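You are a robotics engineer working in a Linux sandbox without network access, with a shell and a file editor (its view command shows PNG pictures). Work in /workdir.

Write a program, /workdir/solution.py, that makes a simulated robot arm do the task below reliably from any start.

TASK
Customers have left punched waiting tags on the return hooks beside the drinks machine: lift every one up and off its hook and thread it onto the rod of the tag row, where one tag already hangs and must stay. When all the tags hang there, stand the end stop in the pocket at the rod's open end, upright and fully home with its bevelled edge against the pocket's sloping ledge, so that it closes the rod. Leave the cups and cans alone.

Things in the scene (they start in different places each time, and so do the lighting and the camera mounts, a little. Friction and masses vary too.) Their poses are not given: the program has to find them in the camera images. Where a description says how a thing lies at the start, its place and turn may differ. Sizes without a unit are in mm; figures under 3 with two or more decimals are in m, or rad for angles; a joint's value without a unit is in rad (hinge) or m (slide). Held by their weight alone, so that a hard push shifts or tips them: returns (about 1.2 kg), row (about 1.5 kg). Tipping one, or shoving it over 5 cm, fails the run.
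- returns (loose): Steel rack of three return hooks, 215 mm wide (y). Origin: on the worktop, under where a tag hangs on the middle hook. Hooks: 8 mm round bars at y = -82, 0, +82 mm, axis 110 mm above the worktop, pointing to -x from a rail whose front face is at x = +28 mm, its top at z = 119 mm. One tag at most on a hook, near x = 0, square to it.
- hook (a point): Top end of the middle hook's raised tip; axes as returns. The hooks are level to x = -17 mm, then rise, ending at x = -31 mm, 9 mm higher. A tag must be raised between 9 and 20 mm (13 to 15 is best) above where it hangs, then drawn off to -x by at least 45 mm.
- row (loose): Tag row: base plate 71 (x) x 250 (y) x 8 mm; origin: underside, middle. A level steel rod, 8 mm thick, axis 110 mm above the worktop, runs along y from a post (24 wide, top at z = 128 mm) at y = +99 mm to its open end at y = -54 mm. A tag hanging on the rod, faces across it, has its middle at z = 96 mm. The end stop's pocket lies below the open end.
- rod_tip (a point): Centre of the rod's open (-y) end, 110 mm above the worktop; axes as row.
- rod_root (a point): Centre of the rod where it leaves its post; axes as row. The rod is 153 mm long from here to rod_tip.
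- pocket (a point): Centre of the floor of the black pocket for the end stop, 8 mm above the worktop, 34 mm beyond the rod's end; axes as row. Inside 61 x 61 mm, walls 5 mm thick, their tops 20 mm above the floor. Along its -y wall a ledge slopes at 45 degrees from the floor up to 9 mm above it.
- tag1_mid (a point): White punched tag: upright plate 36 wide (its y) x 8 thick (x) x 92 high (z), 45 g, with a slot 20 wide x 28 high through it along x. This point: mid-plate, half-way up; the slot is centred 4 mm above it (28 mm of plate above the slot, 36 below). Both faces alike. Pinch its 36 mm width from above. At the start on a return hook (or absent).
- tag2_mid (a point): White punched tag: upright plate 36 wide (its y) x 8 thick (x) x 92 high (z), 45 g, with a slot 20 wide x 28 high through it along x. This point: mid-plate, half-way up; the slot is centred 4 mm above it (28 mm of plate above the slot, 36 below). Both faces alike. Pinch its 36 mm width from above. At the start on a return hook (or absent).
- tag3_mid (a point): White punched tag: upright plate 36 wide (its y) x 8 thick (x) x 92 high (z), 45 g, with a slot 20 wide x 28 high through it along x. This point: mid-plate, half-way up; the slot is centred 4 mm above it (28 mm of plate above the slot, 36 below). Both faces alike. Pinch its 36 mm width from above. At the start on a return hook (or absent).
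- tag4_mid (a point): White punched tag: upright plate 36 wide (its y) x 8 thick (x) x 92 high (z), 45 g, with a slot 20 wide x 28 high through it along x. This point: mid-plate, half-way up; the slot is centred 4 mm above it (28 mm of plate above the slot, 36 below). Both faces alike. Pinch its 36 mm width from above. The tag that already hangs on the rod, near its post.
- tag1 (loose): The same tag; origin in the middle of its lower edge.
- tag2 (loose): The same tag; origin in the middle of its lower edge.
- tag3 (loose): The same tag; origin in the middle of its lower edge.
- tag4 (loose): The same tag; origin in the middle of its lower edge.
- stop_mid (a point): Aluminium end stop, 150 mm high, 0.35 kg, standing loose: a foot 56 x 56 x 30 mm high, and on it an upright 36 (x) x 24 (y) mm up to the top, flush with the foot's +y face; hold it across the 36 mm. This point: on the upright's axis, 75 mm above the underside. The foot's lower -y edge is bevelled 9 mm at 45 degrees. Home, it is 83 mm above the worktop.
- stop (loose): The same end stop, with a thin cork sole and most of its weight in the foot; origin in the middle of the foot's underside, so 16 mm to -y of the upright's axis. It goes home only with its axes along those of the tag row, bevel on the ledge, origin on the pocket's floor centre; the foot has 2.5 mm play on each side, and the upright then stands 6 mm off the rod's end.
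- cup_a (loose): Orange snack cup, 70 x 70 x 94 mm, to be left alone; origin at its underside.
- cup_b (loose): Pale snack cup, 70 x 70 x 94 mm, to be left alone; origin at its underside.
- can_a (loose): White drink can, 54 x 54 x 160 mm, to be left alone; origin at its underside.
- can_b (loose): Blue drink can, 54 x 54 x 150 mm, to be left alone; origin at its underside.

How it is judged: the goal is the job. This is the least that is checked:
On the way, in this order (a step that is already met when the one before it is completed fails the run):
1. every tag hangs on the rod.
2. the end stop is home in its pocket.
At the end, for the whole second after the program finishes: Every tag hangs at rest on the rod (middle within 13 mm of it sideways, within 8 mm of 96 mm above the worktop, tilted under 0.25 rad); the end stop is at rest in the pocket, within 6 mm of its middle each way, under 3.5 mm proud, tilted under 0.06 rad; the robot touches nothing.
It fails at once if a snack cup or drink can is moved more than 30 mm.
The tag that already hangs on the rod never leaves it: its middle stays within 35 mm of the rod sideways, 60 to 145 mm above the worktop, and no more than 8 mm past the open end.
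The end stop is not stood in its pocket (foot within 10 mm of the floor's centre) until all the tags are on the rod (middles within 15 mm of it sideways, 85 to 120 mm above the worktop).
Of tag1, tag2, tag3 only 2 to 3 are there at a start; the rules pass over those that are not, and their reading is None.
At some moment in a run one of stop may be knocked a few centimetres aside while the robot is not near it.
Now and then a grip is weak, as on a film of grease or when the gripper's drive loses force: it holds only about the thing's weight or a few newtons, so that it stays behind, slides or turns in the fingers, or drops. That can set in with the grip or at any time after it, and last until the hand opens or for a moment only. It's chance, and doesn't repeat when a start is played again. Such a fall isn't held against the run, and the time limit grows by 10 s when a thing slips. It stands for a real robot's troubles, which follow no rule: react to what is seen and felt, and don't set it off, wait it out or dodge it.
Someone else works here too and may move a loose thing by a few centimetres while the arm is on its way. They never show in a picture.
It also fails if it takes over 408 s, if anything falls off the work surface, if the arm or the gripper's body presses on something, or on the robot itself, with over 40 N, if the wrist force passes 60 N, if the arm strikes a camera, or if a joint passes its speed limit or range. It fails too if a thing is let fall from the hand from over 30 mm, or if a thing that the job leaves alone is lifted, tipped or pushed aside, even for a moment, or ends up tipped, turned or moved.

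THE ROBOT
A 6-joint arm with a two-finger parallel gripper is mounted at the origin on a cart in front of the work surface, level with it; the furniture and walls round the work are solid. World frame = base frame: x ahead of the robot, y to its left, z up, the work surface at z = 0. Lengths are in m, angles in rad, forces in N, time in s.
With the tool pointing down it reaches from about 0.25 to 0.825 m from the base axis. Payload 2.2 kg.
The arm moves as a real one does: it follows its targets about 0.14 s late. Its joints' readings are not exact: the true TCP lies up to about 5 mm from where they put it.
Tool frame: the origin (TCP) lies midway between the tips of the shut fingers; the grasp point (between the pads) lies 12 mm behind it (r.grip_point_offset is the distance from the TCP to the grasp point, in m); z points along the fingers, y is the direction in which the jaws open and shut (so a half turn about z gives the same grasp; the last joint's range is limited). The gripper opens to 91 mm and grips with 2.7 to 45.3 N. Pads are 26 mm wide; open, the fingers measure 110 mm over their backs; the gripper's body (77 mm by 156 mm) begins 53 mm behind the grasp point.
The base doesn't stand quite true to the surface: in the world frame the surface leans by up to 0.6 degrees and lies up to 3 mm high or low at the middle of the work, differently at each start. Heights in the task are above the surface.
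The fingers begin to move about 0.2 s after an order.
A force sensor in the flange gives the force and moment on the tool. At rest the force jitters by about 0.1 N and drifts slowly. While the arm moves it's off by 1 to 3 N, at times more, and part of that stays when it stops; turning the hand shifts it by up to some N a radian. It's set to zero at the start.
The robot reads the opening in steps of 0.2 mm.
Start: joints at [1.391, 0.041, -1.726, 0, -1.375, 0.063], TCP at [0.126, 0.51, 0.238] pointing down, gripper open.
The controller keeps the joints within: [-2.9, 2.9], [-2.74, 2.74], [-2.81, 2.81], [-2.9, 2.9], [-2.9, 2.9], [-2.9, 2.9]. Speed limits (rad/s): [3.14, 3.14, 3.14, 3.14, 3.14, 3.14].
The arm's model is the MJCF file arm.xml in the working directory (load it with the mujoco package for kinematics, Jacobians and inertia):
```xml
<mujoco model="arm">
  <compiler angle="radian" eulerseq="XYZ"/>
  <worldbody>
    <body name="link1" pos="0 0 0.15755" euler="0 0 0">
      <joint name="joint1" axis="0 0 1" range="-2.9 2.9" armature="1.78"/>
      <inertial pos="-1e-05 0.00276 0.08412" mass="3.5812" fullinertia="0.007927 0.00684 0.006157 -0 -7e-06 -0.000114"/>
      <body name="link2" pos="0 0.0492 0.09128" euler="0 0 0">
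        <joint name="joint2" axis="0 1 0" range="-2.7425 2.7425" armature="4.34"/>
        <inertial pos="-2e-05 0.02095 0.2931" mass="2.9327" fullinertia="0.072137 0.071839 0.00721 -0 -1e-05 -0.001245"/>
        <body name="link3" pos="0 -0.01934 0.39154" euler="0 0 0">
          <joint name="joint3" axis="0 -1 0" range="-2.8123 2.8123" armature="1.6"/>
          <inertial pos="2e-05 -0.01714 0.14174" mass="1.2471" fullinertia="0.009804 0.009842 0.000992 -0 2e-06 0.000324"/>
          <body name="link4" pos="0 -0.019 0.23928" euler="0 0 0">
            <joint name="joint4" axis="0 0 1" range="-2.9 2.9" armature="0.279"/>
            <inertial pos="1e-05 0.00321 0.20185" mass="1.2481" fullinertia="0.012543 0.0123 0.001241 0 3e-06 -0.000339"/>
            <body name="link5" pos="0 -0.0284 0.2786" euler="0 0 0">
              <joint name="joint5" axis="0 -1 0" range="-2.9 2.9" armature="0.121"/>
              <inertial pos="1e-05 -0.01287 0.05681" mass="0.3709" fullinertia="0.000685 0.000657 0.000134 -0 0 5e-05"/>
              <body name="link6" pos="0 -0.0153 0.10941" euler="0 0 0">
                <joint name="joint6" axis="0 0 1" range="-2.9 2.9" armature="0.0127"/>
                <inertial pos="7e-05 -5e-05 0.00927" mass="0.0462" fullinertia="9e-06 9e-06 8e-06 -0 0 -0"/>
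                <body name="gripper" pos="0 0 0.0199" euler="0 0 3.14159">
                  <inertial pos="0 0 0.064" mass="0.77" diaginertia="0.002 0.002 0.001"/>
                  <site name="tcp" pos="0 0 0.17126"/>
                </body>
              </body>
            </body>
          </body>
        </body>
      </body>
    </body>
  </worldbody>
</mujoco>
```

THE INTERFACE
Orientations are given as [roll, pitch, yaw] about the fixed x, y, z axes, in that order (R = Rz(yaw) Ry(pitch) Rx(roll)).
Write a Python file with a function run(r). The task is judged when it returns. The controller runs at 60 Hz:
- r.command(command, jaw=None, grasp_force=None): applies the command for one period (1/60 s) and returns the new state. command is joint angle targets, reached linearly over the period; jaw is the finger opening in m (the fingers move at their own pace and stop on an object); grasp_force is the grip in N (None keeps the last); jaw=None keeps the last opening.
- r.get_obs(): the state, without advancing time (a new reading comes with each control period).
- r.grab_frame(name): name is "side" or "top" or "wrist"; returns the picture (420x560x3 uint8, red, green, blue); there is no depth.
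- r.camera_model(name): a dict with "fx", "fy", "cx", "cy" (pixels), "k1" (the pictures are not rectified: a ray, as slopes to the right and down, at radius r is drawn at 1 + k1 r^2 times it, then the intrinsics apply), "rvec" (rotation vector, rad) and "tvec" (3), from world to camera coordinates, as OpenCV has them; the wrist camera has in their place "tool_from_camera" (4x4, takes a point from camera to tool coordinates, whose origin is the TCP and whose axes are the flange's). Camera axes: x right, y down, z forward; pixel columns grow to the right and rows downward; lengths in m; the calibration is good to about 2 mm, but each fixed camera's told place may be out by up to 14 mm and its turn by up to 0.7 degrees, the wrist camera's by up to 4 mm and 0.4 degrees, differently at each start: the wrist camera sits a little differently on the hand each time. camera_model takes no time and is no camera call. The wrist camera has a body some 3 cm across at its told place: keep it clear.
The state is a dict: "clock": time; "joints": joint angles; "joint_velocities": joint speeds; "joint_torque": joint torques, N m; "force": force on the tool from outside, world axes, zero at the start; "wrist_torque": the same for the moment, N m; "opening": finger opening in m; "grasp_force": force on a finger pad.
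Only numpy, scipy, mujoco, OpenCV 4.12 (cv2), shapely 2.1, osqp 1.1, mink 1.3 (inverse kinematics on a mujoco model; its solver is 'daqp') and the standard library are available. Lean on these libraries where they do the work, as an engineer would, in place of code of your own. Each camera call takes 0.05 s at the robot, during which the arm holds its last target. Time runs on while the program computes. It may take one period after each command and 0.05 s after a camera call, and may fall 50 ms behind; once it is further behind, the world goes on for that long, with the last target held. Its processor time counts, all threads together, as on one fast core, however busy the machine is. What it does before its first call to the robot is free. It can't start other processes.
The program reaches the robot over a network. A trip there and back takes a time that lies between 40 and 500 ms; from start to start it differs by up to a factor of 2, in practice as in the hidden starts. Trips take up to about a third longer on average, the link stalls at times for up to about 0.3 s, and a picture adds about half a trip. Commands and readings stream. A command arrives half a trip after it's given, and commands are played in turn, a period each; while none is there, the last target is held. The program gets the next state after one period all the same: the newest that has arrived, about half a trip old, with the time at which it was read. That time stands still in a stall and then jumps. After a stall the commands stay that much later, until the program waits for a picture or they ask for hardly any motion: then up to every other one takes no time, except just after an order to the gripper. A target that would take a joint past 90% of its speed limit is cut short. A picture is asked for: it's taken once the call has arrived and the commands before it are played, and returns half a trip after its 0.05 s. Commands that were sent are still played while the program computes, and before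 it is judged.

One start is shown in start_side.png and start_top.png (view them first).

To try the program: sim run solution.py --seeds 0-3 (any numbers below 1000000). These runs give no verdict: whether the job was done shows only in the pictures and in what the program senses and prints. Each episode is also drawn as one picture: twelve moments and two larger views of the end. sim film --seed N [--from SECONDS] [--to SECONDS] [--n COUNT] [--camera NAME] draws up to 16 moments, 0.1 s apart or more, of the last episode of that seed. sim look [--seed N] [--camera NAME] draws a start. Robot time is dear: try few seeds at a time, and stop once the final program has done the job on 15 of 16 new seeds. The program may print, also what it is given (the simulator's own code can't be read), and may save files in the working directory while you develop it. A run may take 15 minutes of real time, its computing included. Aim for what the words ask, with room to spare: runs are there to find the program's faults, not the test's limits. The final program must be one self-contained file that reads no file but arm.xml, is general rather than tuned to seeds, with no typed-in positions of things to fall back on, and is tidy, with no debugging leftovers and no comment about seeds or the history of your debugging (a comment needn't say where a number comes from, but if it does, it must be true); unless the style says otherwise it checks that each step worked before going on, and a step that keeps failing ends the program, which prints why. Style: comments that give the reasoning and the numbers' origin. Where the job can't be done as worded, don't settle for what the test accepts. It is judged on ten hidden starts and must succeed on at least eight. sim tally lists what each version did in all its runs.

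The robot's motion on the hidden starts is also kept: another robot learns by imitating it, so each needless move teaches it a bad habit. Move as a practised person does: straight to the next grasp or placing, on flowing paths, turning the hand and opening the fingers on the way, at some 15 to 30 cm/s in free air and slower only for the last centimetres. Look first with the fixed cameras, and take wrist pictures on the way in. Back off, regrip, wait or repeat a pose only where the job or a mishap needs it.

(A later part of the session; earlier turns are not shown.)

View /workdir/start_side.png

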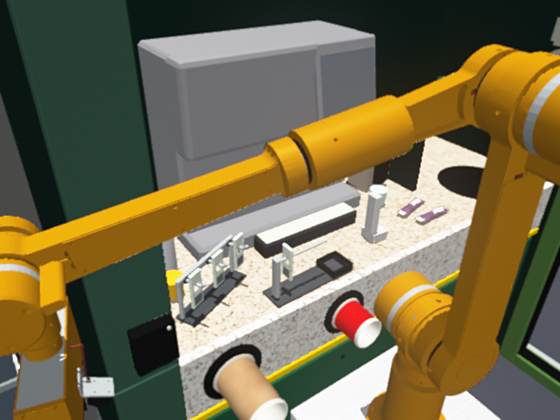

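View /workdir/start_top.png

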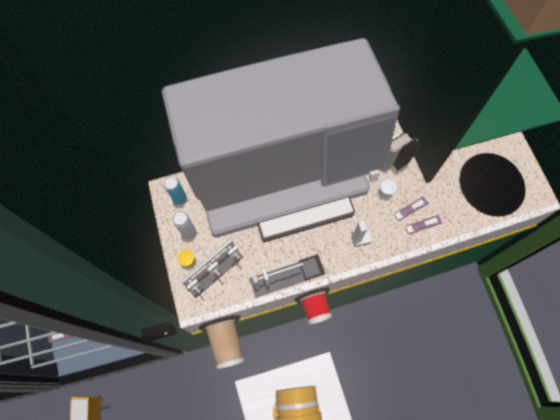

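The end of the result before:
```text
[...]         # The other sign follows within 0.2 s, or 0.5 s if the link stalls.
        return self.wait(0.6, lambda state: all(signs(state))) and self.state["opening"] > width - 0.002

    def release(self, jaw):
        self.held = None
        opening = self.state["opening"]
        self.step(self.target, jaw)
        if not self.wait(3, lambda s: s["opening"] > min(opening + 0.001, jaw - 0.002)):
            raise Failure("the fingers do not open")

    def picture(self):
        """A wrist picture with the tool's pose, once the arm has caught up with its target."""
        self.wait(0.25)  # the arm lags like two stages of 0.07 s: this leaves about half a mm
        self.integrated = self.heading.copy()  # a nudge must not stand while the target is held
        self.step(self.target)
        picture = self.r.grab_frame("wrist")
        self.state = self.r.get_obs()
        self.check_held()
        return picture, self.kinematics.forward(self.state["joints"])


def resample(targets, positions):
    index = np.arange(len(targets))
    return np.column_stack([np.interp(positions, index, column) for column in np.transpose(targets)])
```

```bash
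cd /workdir && sed -n 288,422p dev/p_job.py
```

```bash
cd /workdir && cat dev/rv.py; cat dev/t35.py; tail -n 200 data/all.txt | grep -v hung | tail -n 150
```

```text

    def with_room(self, T):
        """A pose in free air, drawn in if it is too near the machine or the wall."""
        return roomiest((drawn_in(T, by) for by in (0, 0.01, 0.02, 0.04, 0.07, 0.11)),
                        lambda T: self.gap([T], self.arm.jaw), "get by")

    def rising(self):
        """The way out for an open hand: back along the fingers, then up to travelling height."""
        clear = backed(self.arm.tool, 0.05)  # the deepest grip is 45 mm
        return [Via(clear, BRISK, 0.3), Via(at_height(clear, max(TRAVEL_Z, clear[2, 3])), BRISK, 0.4)]

    def travel(self, goal, jaw=None):
        """Leave by the way out and go to the goal in one sweep, bowed if the room asks for it."""
        arm, way_out, opening = self.arm, self.way_out, jaw or self.arm.jaw
        leaving = [arm.tool, *(via.pose for via in way_out)]

        def bowed(by, shares):
            middle = (drawn_in(between(leaving[-1], goal, share), by) for share in shares)
            return [*way_out, *(Via(T, FAST, 0.7) for T in middle), Via(goal)]

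        def gap(vias):
            return self.kinematics.clearance(blended_path(arm.tool, vias, 12), opening, (), arm.target)

        # Where room is scarcest the hand draws in before it starts to turn.
        bows = [(0, ()), *product((0.025, 0.05, 0.09), ((0.2, 0.8), (0, 0.8), (0, 1)))]
        least = min(MM, self.gap(leaving, opening) - 2 * MM)  # however tight it is, it has to leave
        vias = roomiest((bowed(*bow) for bow in bows), gap, "travel", least)
        if len(vias) > len(way_out) + 1: self.log("bowed")  # DEV
        self.way_out = []
        arm.move(*vias, jaw=jaw)

    def take_hold(self, grasp, shape, force, guard=GUARD):
        """Go down to a grasp and close on the thing."""
        arm = self.arm
        self.log("grasp", show(grasp.approach[-1].pose @ DOWN), round(grasp.jaw, 3))  # DEV
        if grasp.closed_at is None:
            arm.move(*grasp.approach, jaw=grasp.jaw, grip=force, guard=guard)
        else:
            arm.move(*grasp.approach, jaw=grasp.jaw, guard=guard)
            arm.close_while_moving(grasp.closed_at, force)
        if not arm.has_gripped(grasp.width):
            opening, pressing = arm.state["opening"], arm.state["grasp_force"]
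            arm.release(grasp.jaw)
            self.way_out = [Via(grasp.approach[0].pose, GENTLE, 0.3), Via(grasp.hover, BRISK, 0.3)]
            raise Mishap(f"the fingers stopped {opening / MM:.1f} mm apart, pressing {pressing:.1f} N")
        arm.held, arm.lost = Thing(shape, grasp.held), None

    # --- Tags -------------------------------------------------------------------------------

    def plan_unhooking(self, hook):
        """The grasp of the tag on a hook, and the vias that take it off.

        The hand comes from straight above where it can. Next to the wall its 156 mm body has no
        room, so it is rolled about the hook; under the machine it leans back.
        """
        frame, tag = self.hook_frame(hook), self.rack @ self.waiting[hook]
        x, things = (inv(frame) @ tag)[0, 3], self.rack_things(without=hook)

        def option(roll, lean, further):
            grasp = pinch(frame, tag, roll, lean)
            grip = inv(grasp.held)
            # The slot is centred half-way up the hook's 9 mm rise: a lift of 14.5 mm. Drawing it
            # off by 48 mm may bring the hand nearer the wall, so it may have to roll further.
            lifted, drawn = (frame @ shift(along, 0, 0.0045) @ about_x(turn) @ shift(z=SLOT_MIDDLE)
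                             for along, turn in ((x, roll), (min(x, 0) - 0.048, roll + further)))
            up = raised(drawn, y=-0.08 * (roll + further))  # a rolled hand rises away from the wall
            return grasp, [Via(lifted @ grip, SLOW, 0.25), Via(drawn @ grip, GENTLE, 0.25),
                           Via(up @ grip, BRISK, 0.45)]

        def gap(plan):
            grasp, away = plan
            return min(self.grasp_gap(grasp, things), self.gap([via.pose for via in away], WIDTH, things))

        angles = least_first(np.arange(8) / 10, (0, 0.15, 0.3, -0.15), (0, 0.1, 0.2))
        return roomiest((option(*a) for a in angles), gap, "unhook a tag")

    def unhook(self, hook):
        """Take hold of the tag on a hook, if the look from above bears out that it is there."""
        grasp, _ = self.plan_unhooking(hook)
        self.travel(grasp.hover, grasp.jaw)
        self.see_rack(*self.look())
        if hook in self.waiting:
            grasp, away = self.plan_unhooking(hook)
            self.take_hold(grasp, TAG, TAG_FORCE)
            del self.waiting[hook]
            self.way_out, self.last_hook = away, hook

    def letting_go(self, y, slant=0.0):
        """The tool's pose for hanging the held tag: 1.5 mm high, the doubt in the height."""
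        return shift(z=0.0015) @ hanging(self.rod_frame(y)) @ about_y(slant) @ inv(self.arm.held.pose)

    def plan_threading(self, y):
        """The pose to look from, the vias from there along the rod to y, and the tag's slant.

        To clear the machine's panel the hand rolls about the rod while it is over the open end.
        To clear the wall or a neighbour it leans along the rod, which slants the tag; a slant of
        0.45 still leaves the rod 7 mm of play each way in the slot.
        """
        grip, things = inv(self.arm.held.pose), self.all_things()

        def option(roll, slant):
            entry, end = (self.rod_frame(along) @ about_x(turn) @ about_y(slant) @ shift(z=SLOT_MIDDLE)
                          for along, turn in ((ENTRY_Y, roll), (y, 0)))
            vias = [Via(entry @ grip, BRISK, 0.35), Via(end @ grip, GENTLE, 0.3)]
            return raised(entry, x=0.1 * roll) @ grip, vias, slant

        def gap(plan):
            over, (entry, end), slant = plan
            return self.gap([over, between(over, entry.pose, 0.6), entry.pose, end.pose,
                             self.letting_go(y, slant)], WIDTH, things)

        angles = least_first((0, -0.1, -0.2, -0.3), (0, -0.05, -0.1, -0.2, 0.15, 0.3, 0.45))
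        return roomiest((option(*a) for a in angles), gap, "thread a tag")

    def thread(self):
        """Carry the held tag to the rod, slide it on, check that the rod is through, and hang it."""
        arm, y = self.arm, self.next_y()
        self.travel(self.plan_threading(y)[0])
        view, hand = self.look()
        self.see_row(view, hand)
        self.see_hung(view, hand)
        over, vias, slant = self.plan_threading(y)
        if angle_between(over, arm.tool) > 0.2:  # it has turned in the fingers: right it up here
            vias = [Via(over, BRISK, 0.4), *vias]
        arm.move(*vias, Via(self.letting_go(y, slant), SLOW), guard=GUARD)

        rod = inv(self.look_closely()) @ self.rod_frame(y)
        self.log("  rod in tag", show(rod), "slant", slant)  # DEV
        aside, up = (rod[:3, 3] - rod[:3, 0] * rod[0, 3] / rod[0, 0])[1:]  # where it meets the plate
        if not (abs(aside) < 0.009 and -0.027 < up < 0.002):  # the slot is 20 x 28 mm
            arm.retrace()
            raise Mishap("the rod is not through the tag's slot")
        # A tag let go 2 mm off centre can swing, slide into a corner of its slot and stay askew.
        aside, high = (inv(self.rod_frame(y)) @ arm.tool @ arm.held.pose)[1:3, 3] - (0, BAR_RADIUS)
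        self.log("  error", round(aside * 1000, 1), round(high * 1000, 1))  # DEV
```

```text
from viz import *
import solution as S
from rv0 import Kinematics
A=Kinematics()
def load(s): return pickle.load(open('/workdir/data/run%s.pkl'%s,'rb'))
def plot(series,name,h=220,w=1600):
    rows=[]
    for lab,tt,Y in series:
        Y=np.asarray(Y,float).reshape(len(tt),-1); im=np.full((h,w,3),255,np.uint8); lo,hi=Y.min(),Y.max()+1e-9
        for s in range(int(tt[0]),int(tt[-1])+1):
            x=int((s-tt[0])/(tt[-1]-tt[0])*(w-1)); cv2.line(im,(x,0),(x,h),(225,225,225)); cv2.putText(im,str(s),(x,h-3),0,.35,(0,0,0))
        for k in range(Y.shape[1]):
            P=np.c_[(tt-tt[0])/(tt[-1]-tt[0])*(w-1),(hi-Y[:,k])/(hi-lo)*(h-30)+15].astype(np.int32); cv2.polylines(im,[P],False,[(220,0,0),(0,160,0),(0,0,220),(0,0,0),(200,0,200),(0,170,170)][k],1,cv2.LINE_AA)
        cv2.putText(im,'%s [%.3f, %.3f]'%(lab,lo,hi),(5,12),0,.5,(0,0,0)); rows.append(im)
    save(name,np.vstack(rows))
def trace(s,name,t0=0,t1=1e9):
    log=[l for l in load(s)[0] if t0<=l[2]['clock']<=t1]; g=lambda k:np.array([l[2][k] for l in log]); t=g('clock'); P=np.array([A.forward(q)[:3,3] for q in g('joints')])
    sp=np.linalg.norm(np.diff(P,axis=0,prepend=P[:1]),axis=1)/np.maximum(np.diff(t,prepend=t[0]),1/60)
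    plot([('xyz',t,P),('speed',t,sp),('force',t,g('force')),('torque',t,g('wrist_torque')),('open',t,g('opening')),('gf',t,g('grasp_force'))],name)
def sheet(s,name,idx=None,sc=1,cols=3):
    log,pics,fits=load(s); ims=[]
    for i,p in enumerate(pics):
        if (idx is None and (p[0]!='wrist' or i<3)) or (idx is not None and i not in idx): continue
        fs=[f for f in fits if f[0]==i]; o=cv2.resize((255*(p[1]/255.)**.75).astype(np.uint8),None,fx=sc,fy=sc,interpolation=cv2.INTER_CUBIC); keep=[]
        for f in sorted(fs,key=lambda f:-f[5][0]):
            if f[5][0]>.33 and not any(k[2]==f[2] and (f[2]!='TAG' or np.linalg.norm((k[3]-f[3])[:3,3])<.02) for k in keep): keep.append(f)
        for f in keep:
            v=View(p[1],p[2],f[1]); ol=v.outline(Thing(getattr(S,f[2]),f[3]),[Thing(getattr(S,a),b) for a,b in f[4]])
            for q in ol.pixels: cv2.circle(o,tuple(np.round(((q+.5)*sc-.5)*4).astype(int)),int(2+sc),{'TAG':(0,60,255),'STOP':(255,0,255)}.get(f[2],(255,0,0)),-1,cv2.LINE_AA,2)
        cv2.putText(o,'%d t=%.1f '%(i,p[3]['clock'])+' '.join('%s %.2f'%(f[2],f[5][0]) for f in keep),(4,o.shape[0]-8),0,.45,(255,255,255)); ims.append(o)
    while len(ims)%cols: ims.append(ims[0]*0)
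    save(name,np.vstack([np.hstack(ims[i:i+cols]) for i in range(0,len(ims),cols)]))
from rv import *
import glob,os
for f in sorted(glob.glob('../data/r_*.pkl'),key=os.path.getmtime)[12:]:
    log,pics,fits=pickle.load(open(f,'rb')); out=[]
    for i in sorted({x[0] for x in fits if x[2]=='STOP' and pics[x[0]][0]=='wrist' and pics[x[0]][3]['grasp_force']<1}):
        x=max([y for y in fits if y[0]==i and y[2]=='STOP'],key=lambda y:y[5][1] if isinstance(y[5][1],float) else y[5][0]); p=pics[i]; v=View(p[1],p[2],x[1],350); o=[Thing(getattr(S,a),b) for a,b in x[4]]; j=v.judge(Thing(STOP,x[3]),o); out.append('%.2f/%.0f'%(j.support,j.evidence))
    print(f[10:17],out)
    4.4   hook 0 [-5.1 -0.  -0.6  0.1  3.2 -3.5] 0.84
    4.4   hook 82 [ 5.5  0.2  0.2 -4.8 -5.5  0.7] 0.8
    4.4 grasp [ 458.5  152.2  108.9    6.    -7.4 -113.5] 0.058
    9.5   held [-0.8 -0.1 -1.2 -1.5 -3.4  0.6] 0.85 15.0 0.0358 [ 0.2  0.9 -0. ]
    9.5 row [ 434.  -161.4   -1.9    0.8  -13.8   19.5] 0.91
    11.8   held [ 0.1 -0.   0.1 -0.1 -0.4 -0.1] 0.71 15.0 0.0358 [0.1 0.7 0.9]
    11.8 row [ 432.8 -158.8   -1.9    2.   -13.5   18. ] 0.71
    11.8   rod in tag [ 2.5  1.2 -5.7  0.5 -0.8 -1.3] slant 0
    11.8   error -1.1 1.6
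    15.1 rack [ 463.9  151.6    2.2    6.6   -7.2 -114.9] 0.82
    15.1   hook -82 [-2.8  0.  -0.6 -1.2  5.2  6. ] 0.8
    15.1   hook 0 [  13.9    6.9   -2.1 -345.8   12.2   11.1] 0.15
    15.1 grasp [ 451.    69.8  107.6    6.6   -7.2 -114.9] 0.058
    19.8   held [-0.6 -0.1 -1.2 -0.6 -8.6  0.8] 0.85 15.0 0.0358 [-0.   1.   0.5]
    19.8 row [ 434.4 -161.1   -2.     1.3  -15.7   19. ] 0.92
    22.0   held [-0.  -0.   0.  -0.   0.4  0.1] 0.87 15.0 0.0358 [0.6 0.5 0.5]
    22.0 row [ 432.8 -159.4   -1.1    0.9  -14.8   19. ] 0.66
    22.0   rod in tag [ 1.9  1.5 -4.3  0.4  0.1  0. ] slant 0
    22.0   error -1.5 0.5
    25.6 rack [ 464.9  152.     2.5    6.4   -9.3 -115.3] 0.75
    25.6   hook 0 [   9.6    4.8   -1.8 -360.4    9.4   24.9] 0.3
    25.6   hook 82 [  5.7   0.4   0.6   5.1  -3.  -22.6] 0.8
    25.6 grasp [ 478.6  228.3  107.   406.   -32.2 -111.9] 0.081
    31.7   held [-1.1 -0.2 -1.1 -2.1 -3.3 -0.9] 0.86 15.0 0.0358 [ 0.2  0.9 -0.2]
    31.7 row [ 433.6 -161.1   -2.2    0.2  -14.5   18.9] 0.94
    33.6   held [-0.1  0.   0.2  0.  -0.3 -0. ] 0.74 15.0 0.0358 [-0.1  0.2  0.3]
    33.6 row [ 432.7 -159.9   -2.3    0.8  -14.4   17.4] 0.82
    33.6   rod in tag [ 1.1  1.1 -6.   0.7 -0.2 -1.5] slant 0
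    33.6   error -0.9 1.8
    35.4 row [ 433.  -159.5   -0.9    2.6  -13.6   18.2] 0.8
    37.4 stop [ 465.8 -418.3    2.9   -0.    -0.  -777.8] [ 468.9 -425.4   -3.7   -0.9   -9.2 -742.9] 0.96 20.1
    37.4 grasp [ 478.9 -413.1  101.3   -7.2   -5.9  827.8] 0.066
    41.5   held [-0.4  0.7  1.4 11.2  4.7  1.2] 0.86 24.9 0.036 [ 0.1  0.6 -2.5]
    41.5 row [ 432.2 -159.    -2.5    2.6  -12.4   19.8] 0.9
    43.1   held [ 0.   0.1  0.2  0.4  0.  -0.2] 0.97 24.9 0.036 [ 0.5  1.  -2.1]
    43.1 row [ 432.6 -159.8   -2.2    2.5  -12.9   18. ] 0.92
    43.1   stop in pocket [ 0.  -0.  28.   0.7  0.4  1.4]
    44.6   held [ 0.  -0.   0.1 -0.2  0.  -0.1] 0.98 24.9 0.036 [ 0.4  1.1 -1.8]
    44.6 row [ 432.5 -160.2   -2.1    2.6  -13.3   18. ] 0.92
    44.6   stop in pocket [ 0.1  0.3  1.1 -0.6  0.6  0.1]
    46.4 row [ 432.8 -160.1   -2.     2.8  -13.2   18.3] 0.92
    46.4 stop [ 434.  -247.9    6.8    1.9  -12.8   18.1] [ 434.5 -247.     6.1    6.   -13.4   18.2] 0.93 15.8
    46.4   stop at rest [ 0.2  1.1  0.3  3.2 -0.2 -0.1]
    Done: 4 tags hang on the rod, tilted by at most 0.05 rad; the end stop is 0.3 mm proud and tilted by 0.003 rad.
    REC /workdir/data/r_0.24842_223296.pkl
seed 202: ran (48.59 s, 1.52 s of it while the program computed)
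  peaks (forces smoothed over 0.04 s; joint_speed as a share of its limit): {'wrist_N': 5.29, 'joint_speed': 0.61}; upsets: ['stop knocked at 22.6 s']
  printed:
    4.7 rack [491.1 146.1   2.8   2.4  -3.6 -93.6] 0.78
    4.7   hook -82 [ 0.1 -0.2 -0.4 -3.4  8.   1.5] 0.86
    4.7   hook 0 [-1.1 -0.1 -0.1  3.3  4.1  1.2] 0.88
    4.7 grasp [483.1  64.  108.6   2.4  -3.6 -93.6] 0.058
    9.6   held [-1.1 -0.1 -1.2 -1.  -4.7  1.1] 0.87 15.0 0.0358 [-1.   0.7 -1.4]
    9.6 row [ 470.5 -235.5   -0.2   -1.6   -6.9  138.4] 0.94
    12.0   held [ 0.1 -0.   0.2 -0.1 -0.2 -0.1] 0.88 15.0 0.0358 [-1.3  0.2 -0. ]
    12.0 row [ 470.4 -233.2   -0.1    0.3   -7.4  137.7] 0.78
    12.0   rod in tag [ 2.1  0.  -5.8  0.  -1.8 -0.4] slant 0
    12.0   error 0.1 1.5
    15.2 rack [490.5 146.4   2.7   3.3  -1.1 -92.6] 0.82
    15.2   hook -82 [ 13.4  -6.3  -1.1 224.    1.3  -4.9] 0.14
    15.2   hook 0 [-0.9  0.  -0.3 -2.3 -4.   1.1] 0.81
    15.2   hook 82 [  5.3   0.2   0.4  -6.8  -4.6 -16.2] 0.81
    15.2 grasp [489.5 146.2 108.7   3.3  -1.1 -92.6] 0.058
    20.4   held [-0.7 -0.1 -1.1 -0.1 -6.5  1.5] 0.87 15.0 0.0358 [-1.   0.1 -0.7]
    20.4 row [ 470.6 -234.8   -0.9   -0.6   -7.7  137.3] 0.94
    22.8   held [-0.1  0.   0.1 -0.  -0.1 -0.1] 0.94 15.0 0.0358 [-1.1  0.5  0.2]
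    22.8 row [ 470.3 -233.9   -0.5    1.4   -7.7  138. ] 0.75
    22.8   rod in tag [ 0.9  0.3 -5.5  0.4 -2.1  1. ] slant 0
    22.8   error -0.2 1.1
    26.2 rack [491.8 146.6   3.1   2.9  -4.1 -94.9] 0.8
    26.2   hook 0 [  10.9    8.    -2.3 -347.3    2.4  -45.4] 0.18
    26.2   hook 82 [  5.4   0.1   0.4  -0.6  -0.5 -15.7] 0.78
    26.2 grasp [504.1 222.6 109.8 302.7 -18.3 -93.6] 0.075
    32.5   held [-0.7 -0.7 -0.8 -4.7  4.1  3.5] 0.83 14.9 0.036 [-1.2  0.4 -0.4]
    32.5 row [ 470.6 -235.2   -0.9   -1.9   -6.9  138.5] 0.93
    34.6   held [-0.1  0.1  0.4  0.  -0.8 -0.1] 0.86 14.9 0.036 [-1.2  0.2  2.4]
    34.6 row [ 470.3 -234.8   -0.8   -1.4   -7.5  137.6] 0.92
    34.6   rod in tag [ 0.5  0.6 -6.4  0.1 -0.2 -1.1] slant 0
    34.6   error -0.3 1.8
    36.3 row [ 470.4 -234.2    0.3    3.5   -6.7  137.1] 0.87
    38.0 stop [ 440.  -440.4    2.8    0.    -0.   375.9] [ 390.3 -441.1   -1.8    2.3   23.2  242.6] 0.86 16.5
    38.0 grasp [ 388.9 -425.5  103.2   20.7   17.  1813.3] 0.066
    42.0   held [-0.1  0.5  2.9  5.2  1.5  0.4] 0.96 25.0 0.036 [-0.6 -0.1 -3. ]
    42.0 row [ 470.4 -234.    -0.5    0.6   -6.9  138. ] 0.95
    43.7   held [-0.   0.1  0.3  0.8  0.1 -0.3] 0.96 25.0 0.036 [-0.6  0.1 -3.2]
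    43.7 row [ 470.  -234.5   -0.3    0.5   -7.   137.8] 0.92
    43.7   stop in pocket [ 0.7 -0.4 28.1  1.  -0.1 -0.4]
    45.2   held [-0.  -0.   0.2 -0.1  0.1 -0.4] 0.97 25.0 0.036 [-0.8  0.3 -3.2]
    45.2 row [ 469.9 -234.6   -0.3    0.4   -7.2  138.3] 0.94
    45.2   stop in pocket [ 0.   0.1  1.2 -0.   0.4 -0.7]
    46.9 row [ 470.1 -234.5   -0.4    0.5   -6.9  138.2] 0.91
    46.9 stop [ 482.  -321.7    8.8    0.3   -6.8  137.6] [ 482.2 -320.8    9.    -1.2   -7.5  132.5] 0.91 15.4
    46.9   stop at rest [ 0.2  0.9  1.4 -1.8 -0.5 -5.6]
    Done: 4 tags hang on the rod, tilted by at most 0.03 rad; the end stop is 1.4 mm proud and tilted by 0.002 rad.
    REC /workdir/data/r_0.23278_223295.pkl
seed 203: ran (51.58 s, 1.68 s of it while the program computed)
  peaks (forces smoothed over 0.04 s; joint_speed as a share of its limit): {'wrist_N': 5.77, 'joint_speed': 0.72}; upsets: ['stop was moved 23 mm at 11.7 s', 'stop knocked at 27.4 s']
  printed:
    5.2 rack [ 507.    78.     4.8   -3.3  -12.2 -521.8] 0.64
    5.2   hook -82 [-4.9 -0.2 -0.1 -4.8  5.7 -8.4] 0.77
    5.2   hook 0 [ 4.1 -0.1 -0.4  1.   2.4 -0.7] 0.74
    5.2   hook 82 [ 4.6 -0.1 -0.1  6.1  3.7 12.8] 0.78
    5.2 grasp [ 509.4   76.5  110.8   -3.3  -12.2 -521.8] 0.058
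    10.5   held [-1.4 -0.1 -0.9 -0.6 -1.1 -0.1] 0.9 15.0 0.0358 [-0.6 -0.1 -1.3]
    10.5 row [ 479.8 -193.5    3.7   -1.9  -10.9  -20.9] 0.84
    13.1   held [ 0.2 -0.   0.2 -0.1 -0.7 -0.1] 0.73 15.0 0.0358 [-0.8 -0.4  0.1]
    13.1 row [ 479.4 -191.6    3.6   -2.2  -10.6  -21.7] 0.7
    13.1   rod in tag [ 2.   0.5 -5.9  0.5  0.4 -1. ] slant 0
    13.1   error -0.5 1.8
    16.4 rack [ 503.1   76.7    2.5   -4.6  -10.9 -526.9] 0.74
    16.4   hook -82 [-4.8 -0.1 -0.4 -1.2  3.1 -3.3] 0.85
    16.4   hook 0 [  12.7    5.9   -1.5 -272.3   -7.     4.7] 0.13
    16.4 grasp [ 456.7    8.9  108.6   -4.6  -10.9 -526.9] 0.058
    21.7   held [ 0.8 -0.1  0.3  0.7 -6.4  1.1] 0.84 15.0 0.0358 [-0.8 -0.3 -0.5]
    21.7 row [ 479.4 -193.2    3.7   -2.9  -11.8  -22.2] 0.84
    24.0   held [-0.  0.  0.  0.  0.  0.] 0.85 15.0 0.0358 [-0.  -0.1 -0.6]
    24.0 row [ 479.2 -192.5    4.4   -2.   -10.6  -21.6] 0.74
    24.0   rod in tag [ 0.6  0.2 -5.   1.5 -1.1  0.5] slant 0
    24.0   error -0.1 0.8
    27.5 rack [ 505.9   77.6    4.    -4.9  -12.4 -519.2] 0.74
    27.5   hook 0 [ 11.   -7.6  -2.1 324.8 -11.5   2.4] 0.14
    27.5   hook 82 [ 4.9  0.  -0.4  1.  -3.3 -2.8] 0.79
    27.5 grasp [ 549.8  147.2  110.    -4.9  -12.4 -519.2] 0.058
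    33.0   held [-0.5 -0.1 -0.4  0.6  2.2  0. ] 0.76 15.0 0.0358 [-0.5  0.2 -0.1]
    33.0 row [ 478.5 -194.1    3.6   -3.   -10.   -20. ] 0.84
    35.1   held [-0.2  0.   0.1  0.   0.1 -0. ] 0.79 15.0 0.0358 [-0.4 -0.3 -0.6]
    35.1 row [ 479.  -192.9    3.4   -2.8   -9.9  -21.3] 0.85
    35.1   rod in tag [ 1.7 -0.3 -6.2  0.3 -2.  -2.3] slant 0
    35.1   error 0.4 1.8
    37.0 row [ 479.4 -191.8    4.6   -0.8  -11.1  -21.3] 0.79
    39.2 stop [ 439.9 -408.5    4.8   -0.     0.  1710.3] [ 458.8 -349.2    1.   -24.6   -1.6 1717.2] 0.78 16.3
    39.2 grasp [ 444.1 -349.7  106.1    0.3 -216.   147.4] 0.066
    44.2   held [-0.1 -0.5  4.1 -0.8  0.2 -2.8] 0.77 25.0 0.036 [ 2.1  1.8 -3.8]
    44.2 row [ 476.3 -192.2    4.1   -0.1  -11.5  -16.8] 0.88
    46.2   held [-0.  -0.1  0.2 -0.8  0.1 -0.4] 0.97 25.0 0.036 [ 2.2  2.2 -2.6]
    46.2 row [ 478.4 -192.7    4.4    0.2  -11.4  -16.6] 0.81
    46.2   stop in pocket [-2.1 -0.7 28.  -1.4 -0.1 -0.7]
    47.9   held [-0.   0.1  0.1  0.5  0.1 -0.3] 0.97 25.0 0.036 [ 2.3  1.9 -3.3]
    47.9 row [ 478.  -192.4    4.5    0.8  -11.4  -17.2] 0.77
    47.9   stop in pocket [ 0.5 -0.2  1.1 -0.1  0.1  0.4]
    49.7 row [ 478.2 -192.2    4.6    0.8  -11.1  -19.3] 0.84
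    49.7 stop [ 476.9 -280.6   13.5    0.7  -11.4  -16.8] [ 476.4 -281.1   14.   -21.7   -6.8  -18. ] 0.87 15.5
    49.7   stop at rest [  0.   -0.9   1.5 -22.6   4.1   1.4]
    Done: 4 tags hang on the rod, tilted by at most 0.03 rad; the end stop is 1.5 mm proud and tilted by 0.023 rad.
    REC /workdir/data/r_0.23868_223296.pkl
seed 200 drawn, picture: /workdir/pics/film_49_200.png
seed 201 drawn, picture: /workdir/pics/film_49_201.png
seed 202 drawn, picture: /workdir/pics/film_49_202.png
seed 203 drawn, picture: /workdir/pics/film_49_203.png
4 run
```

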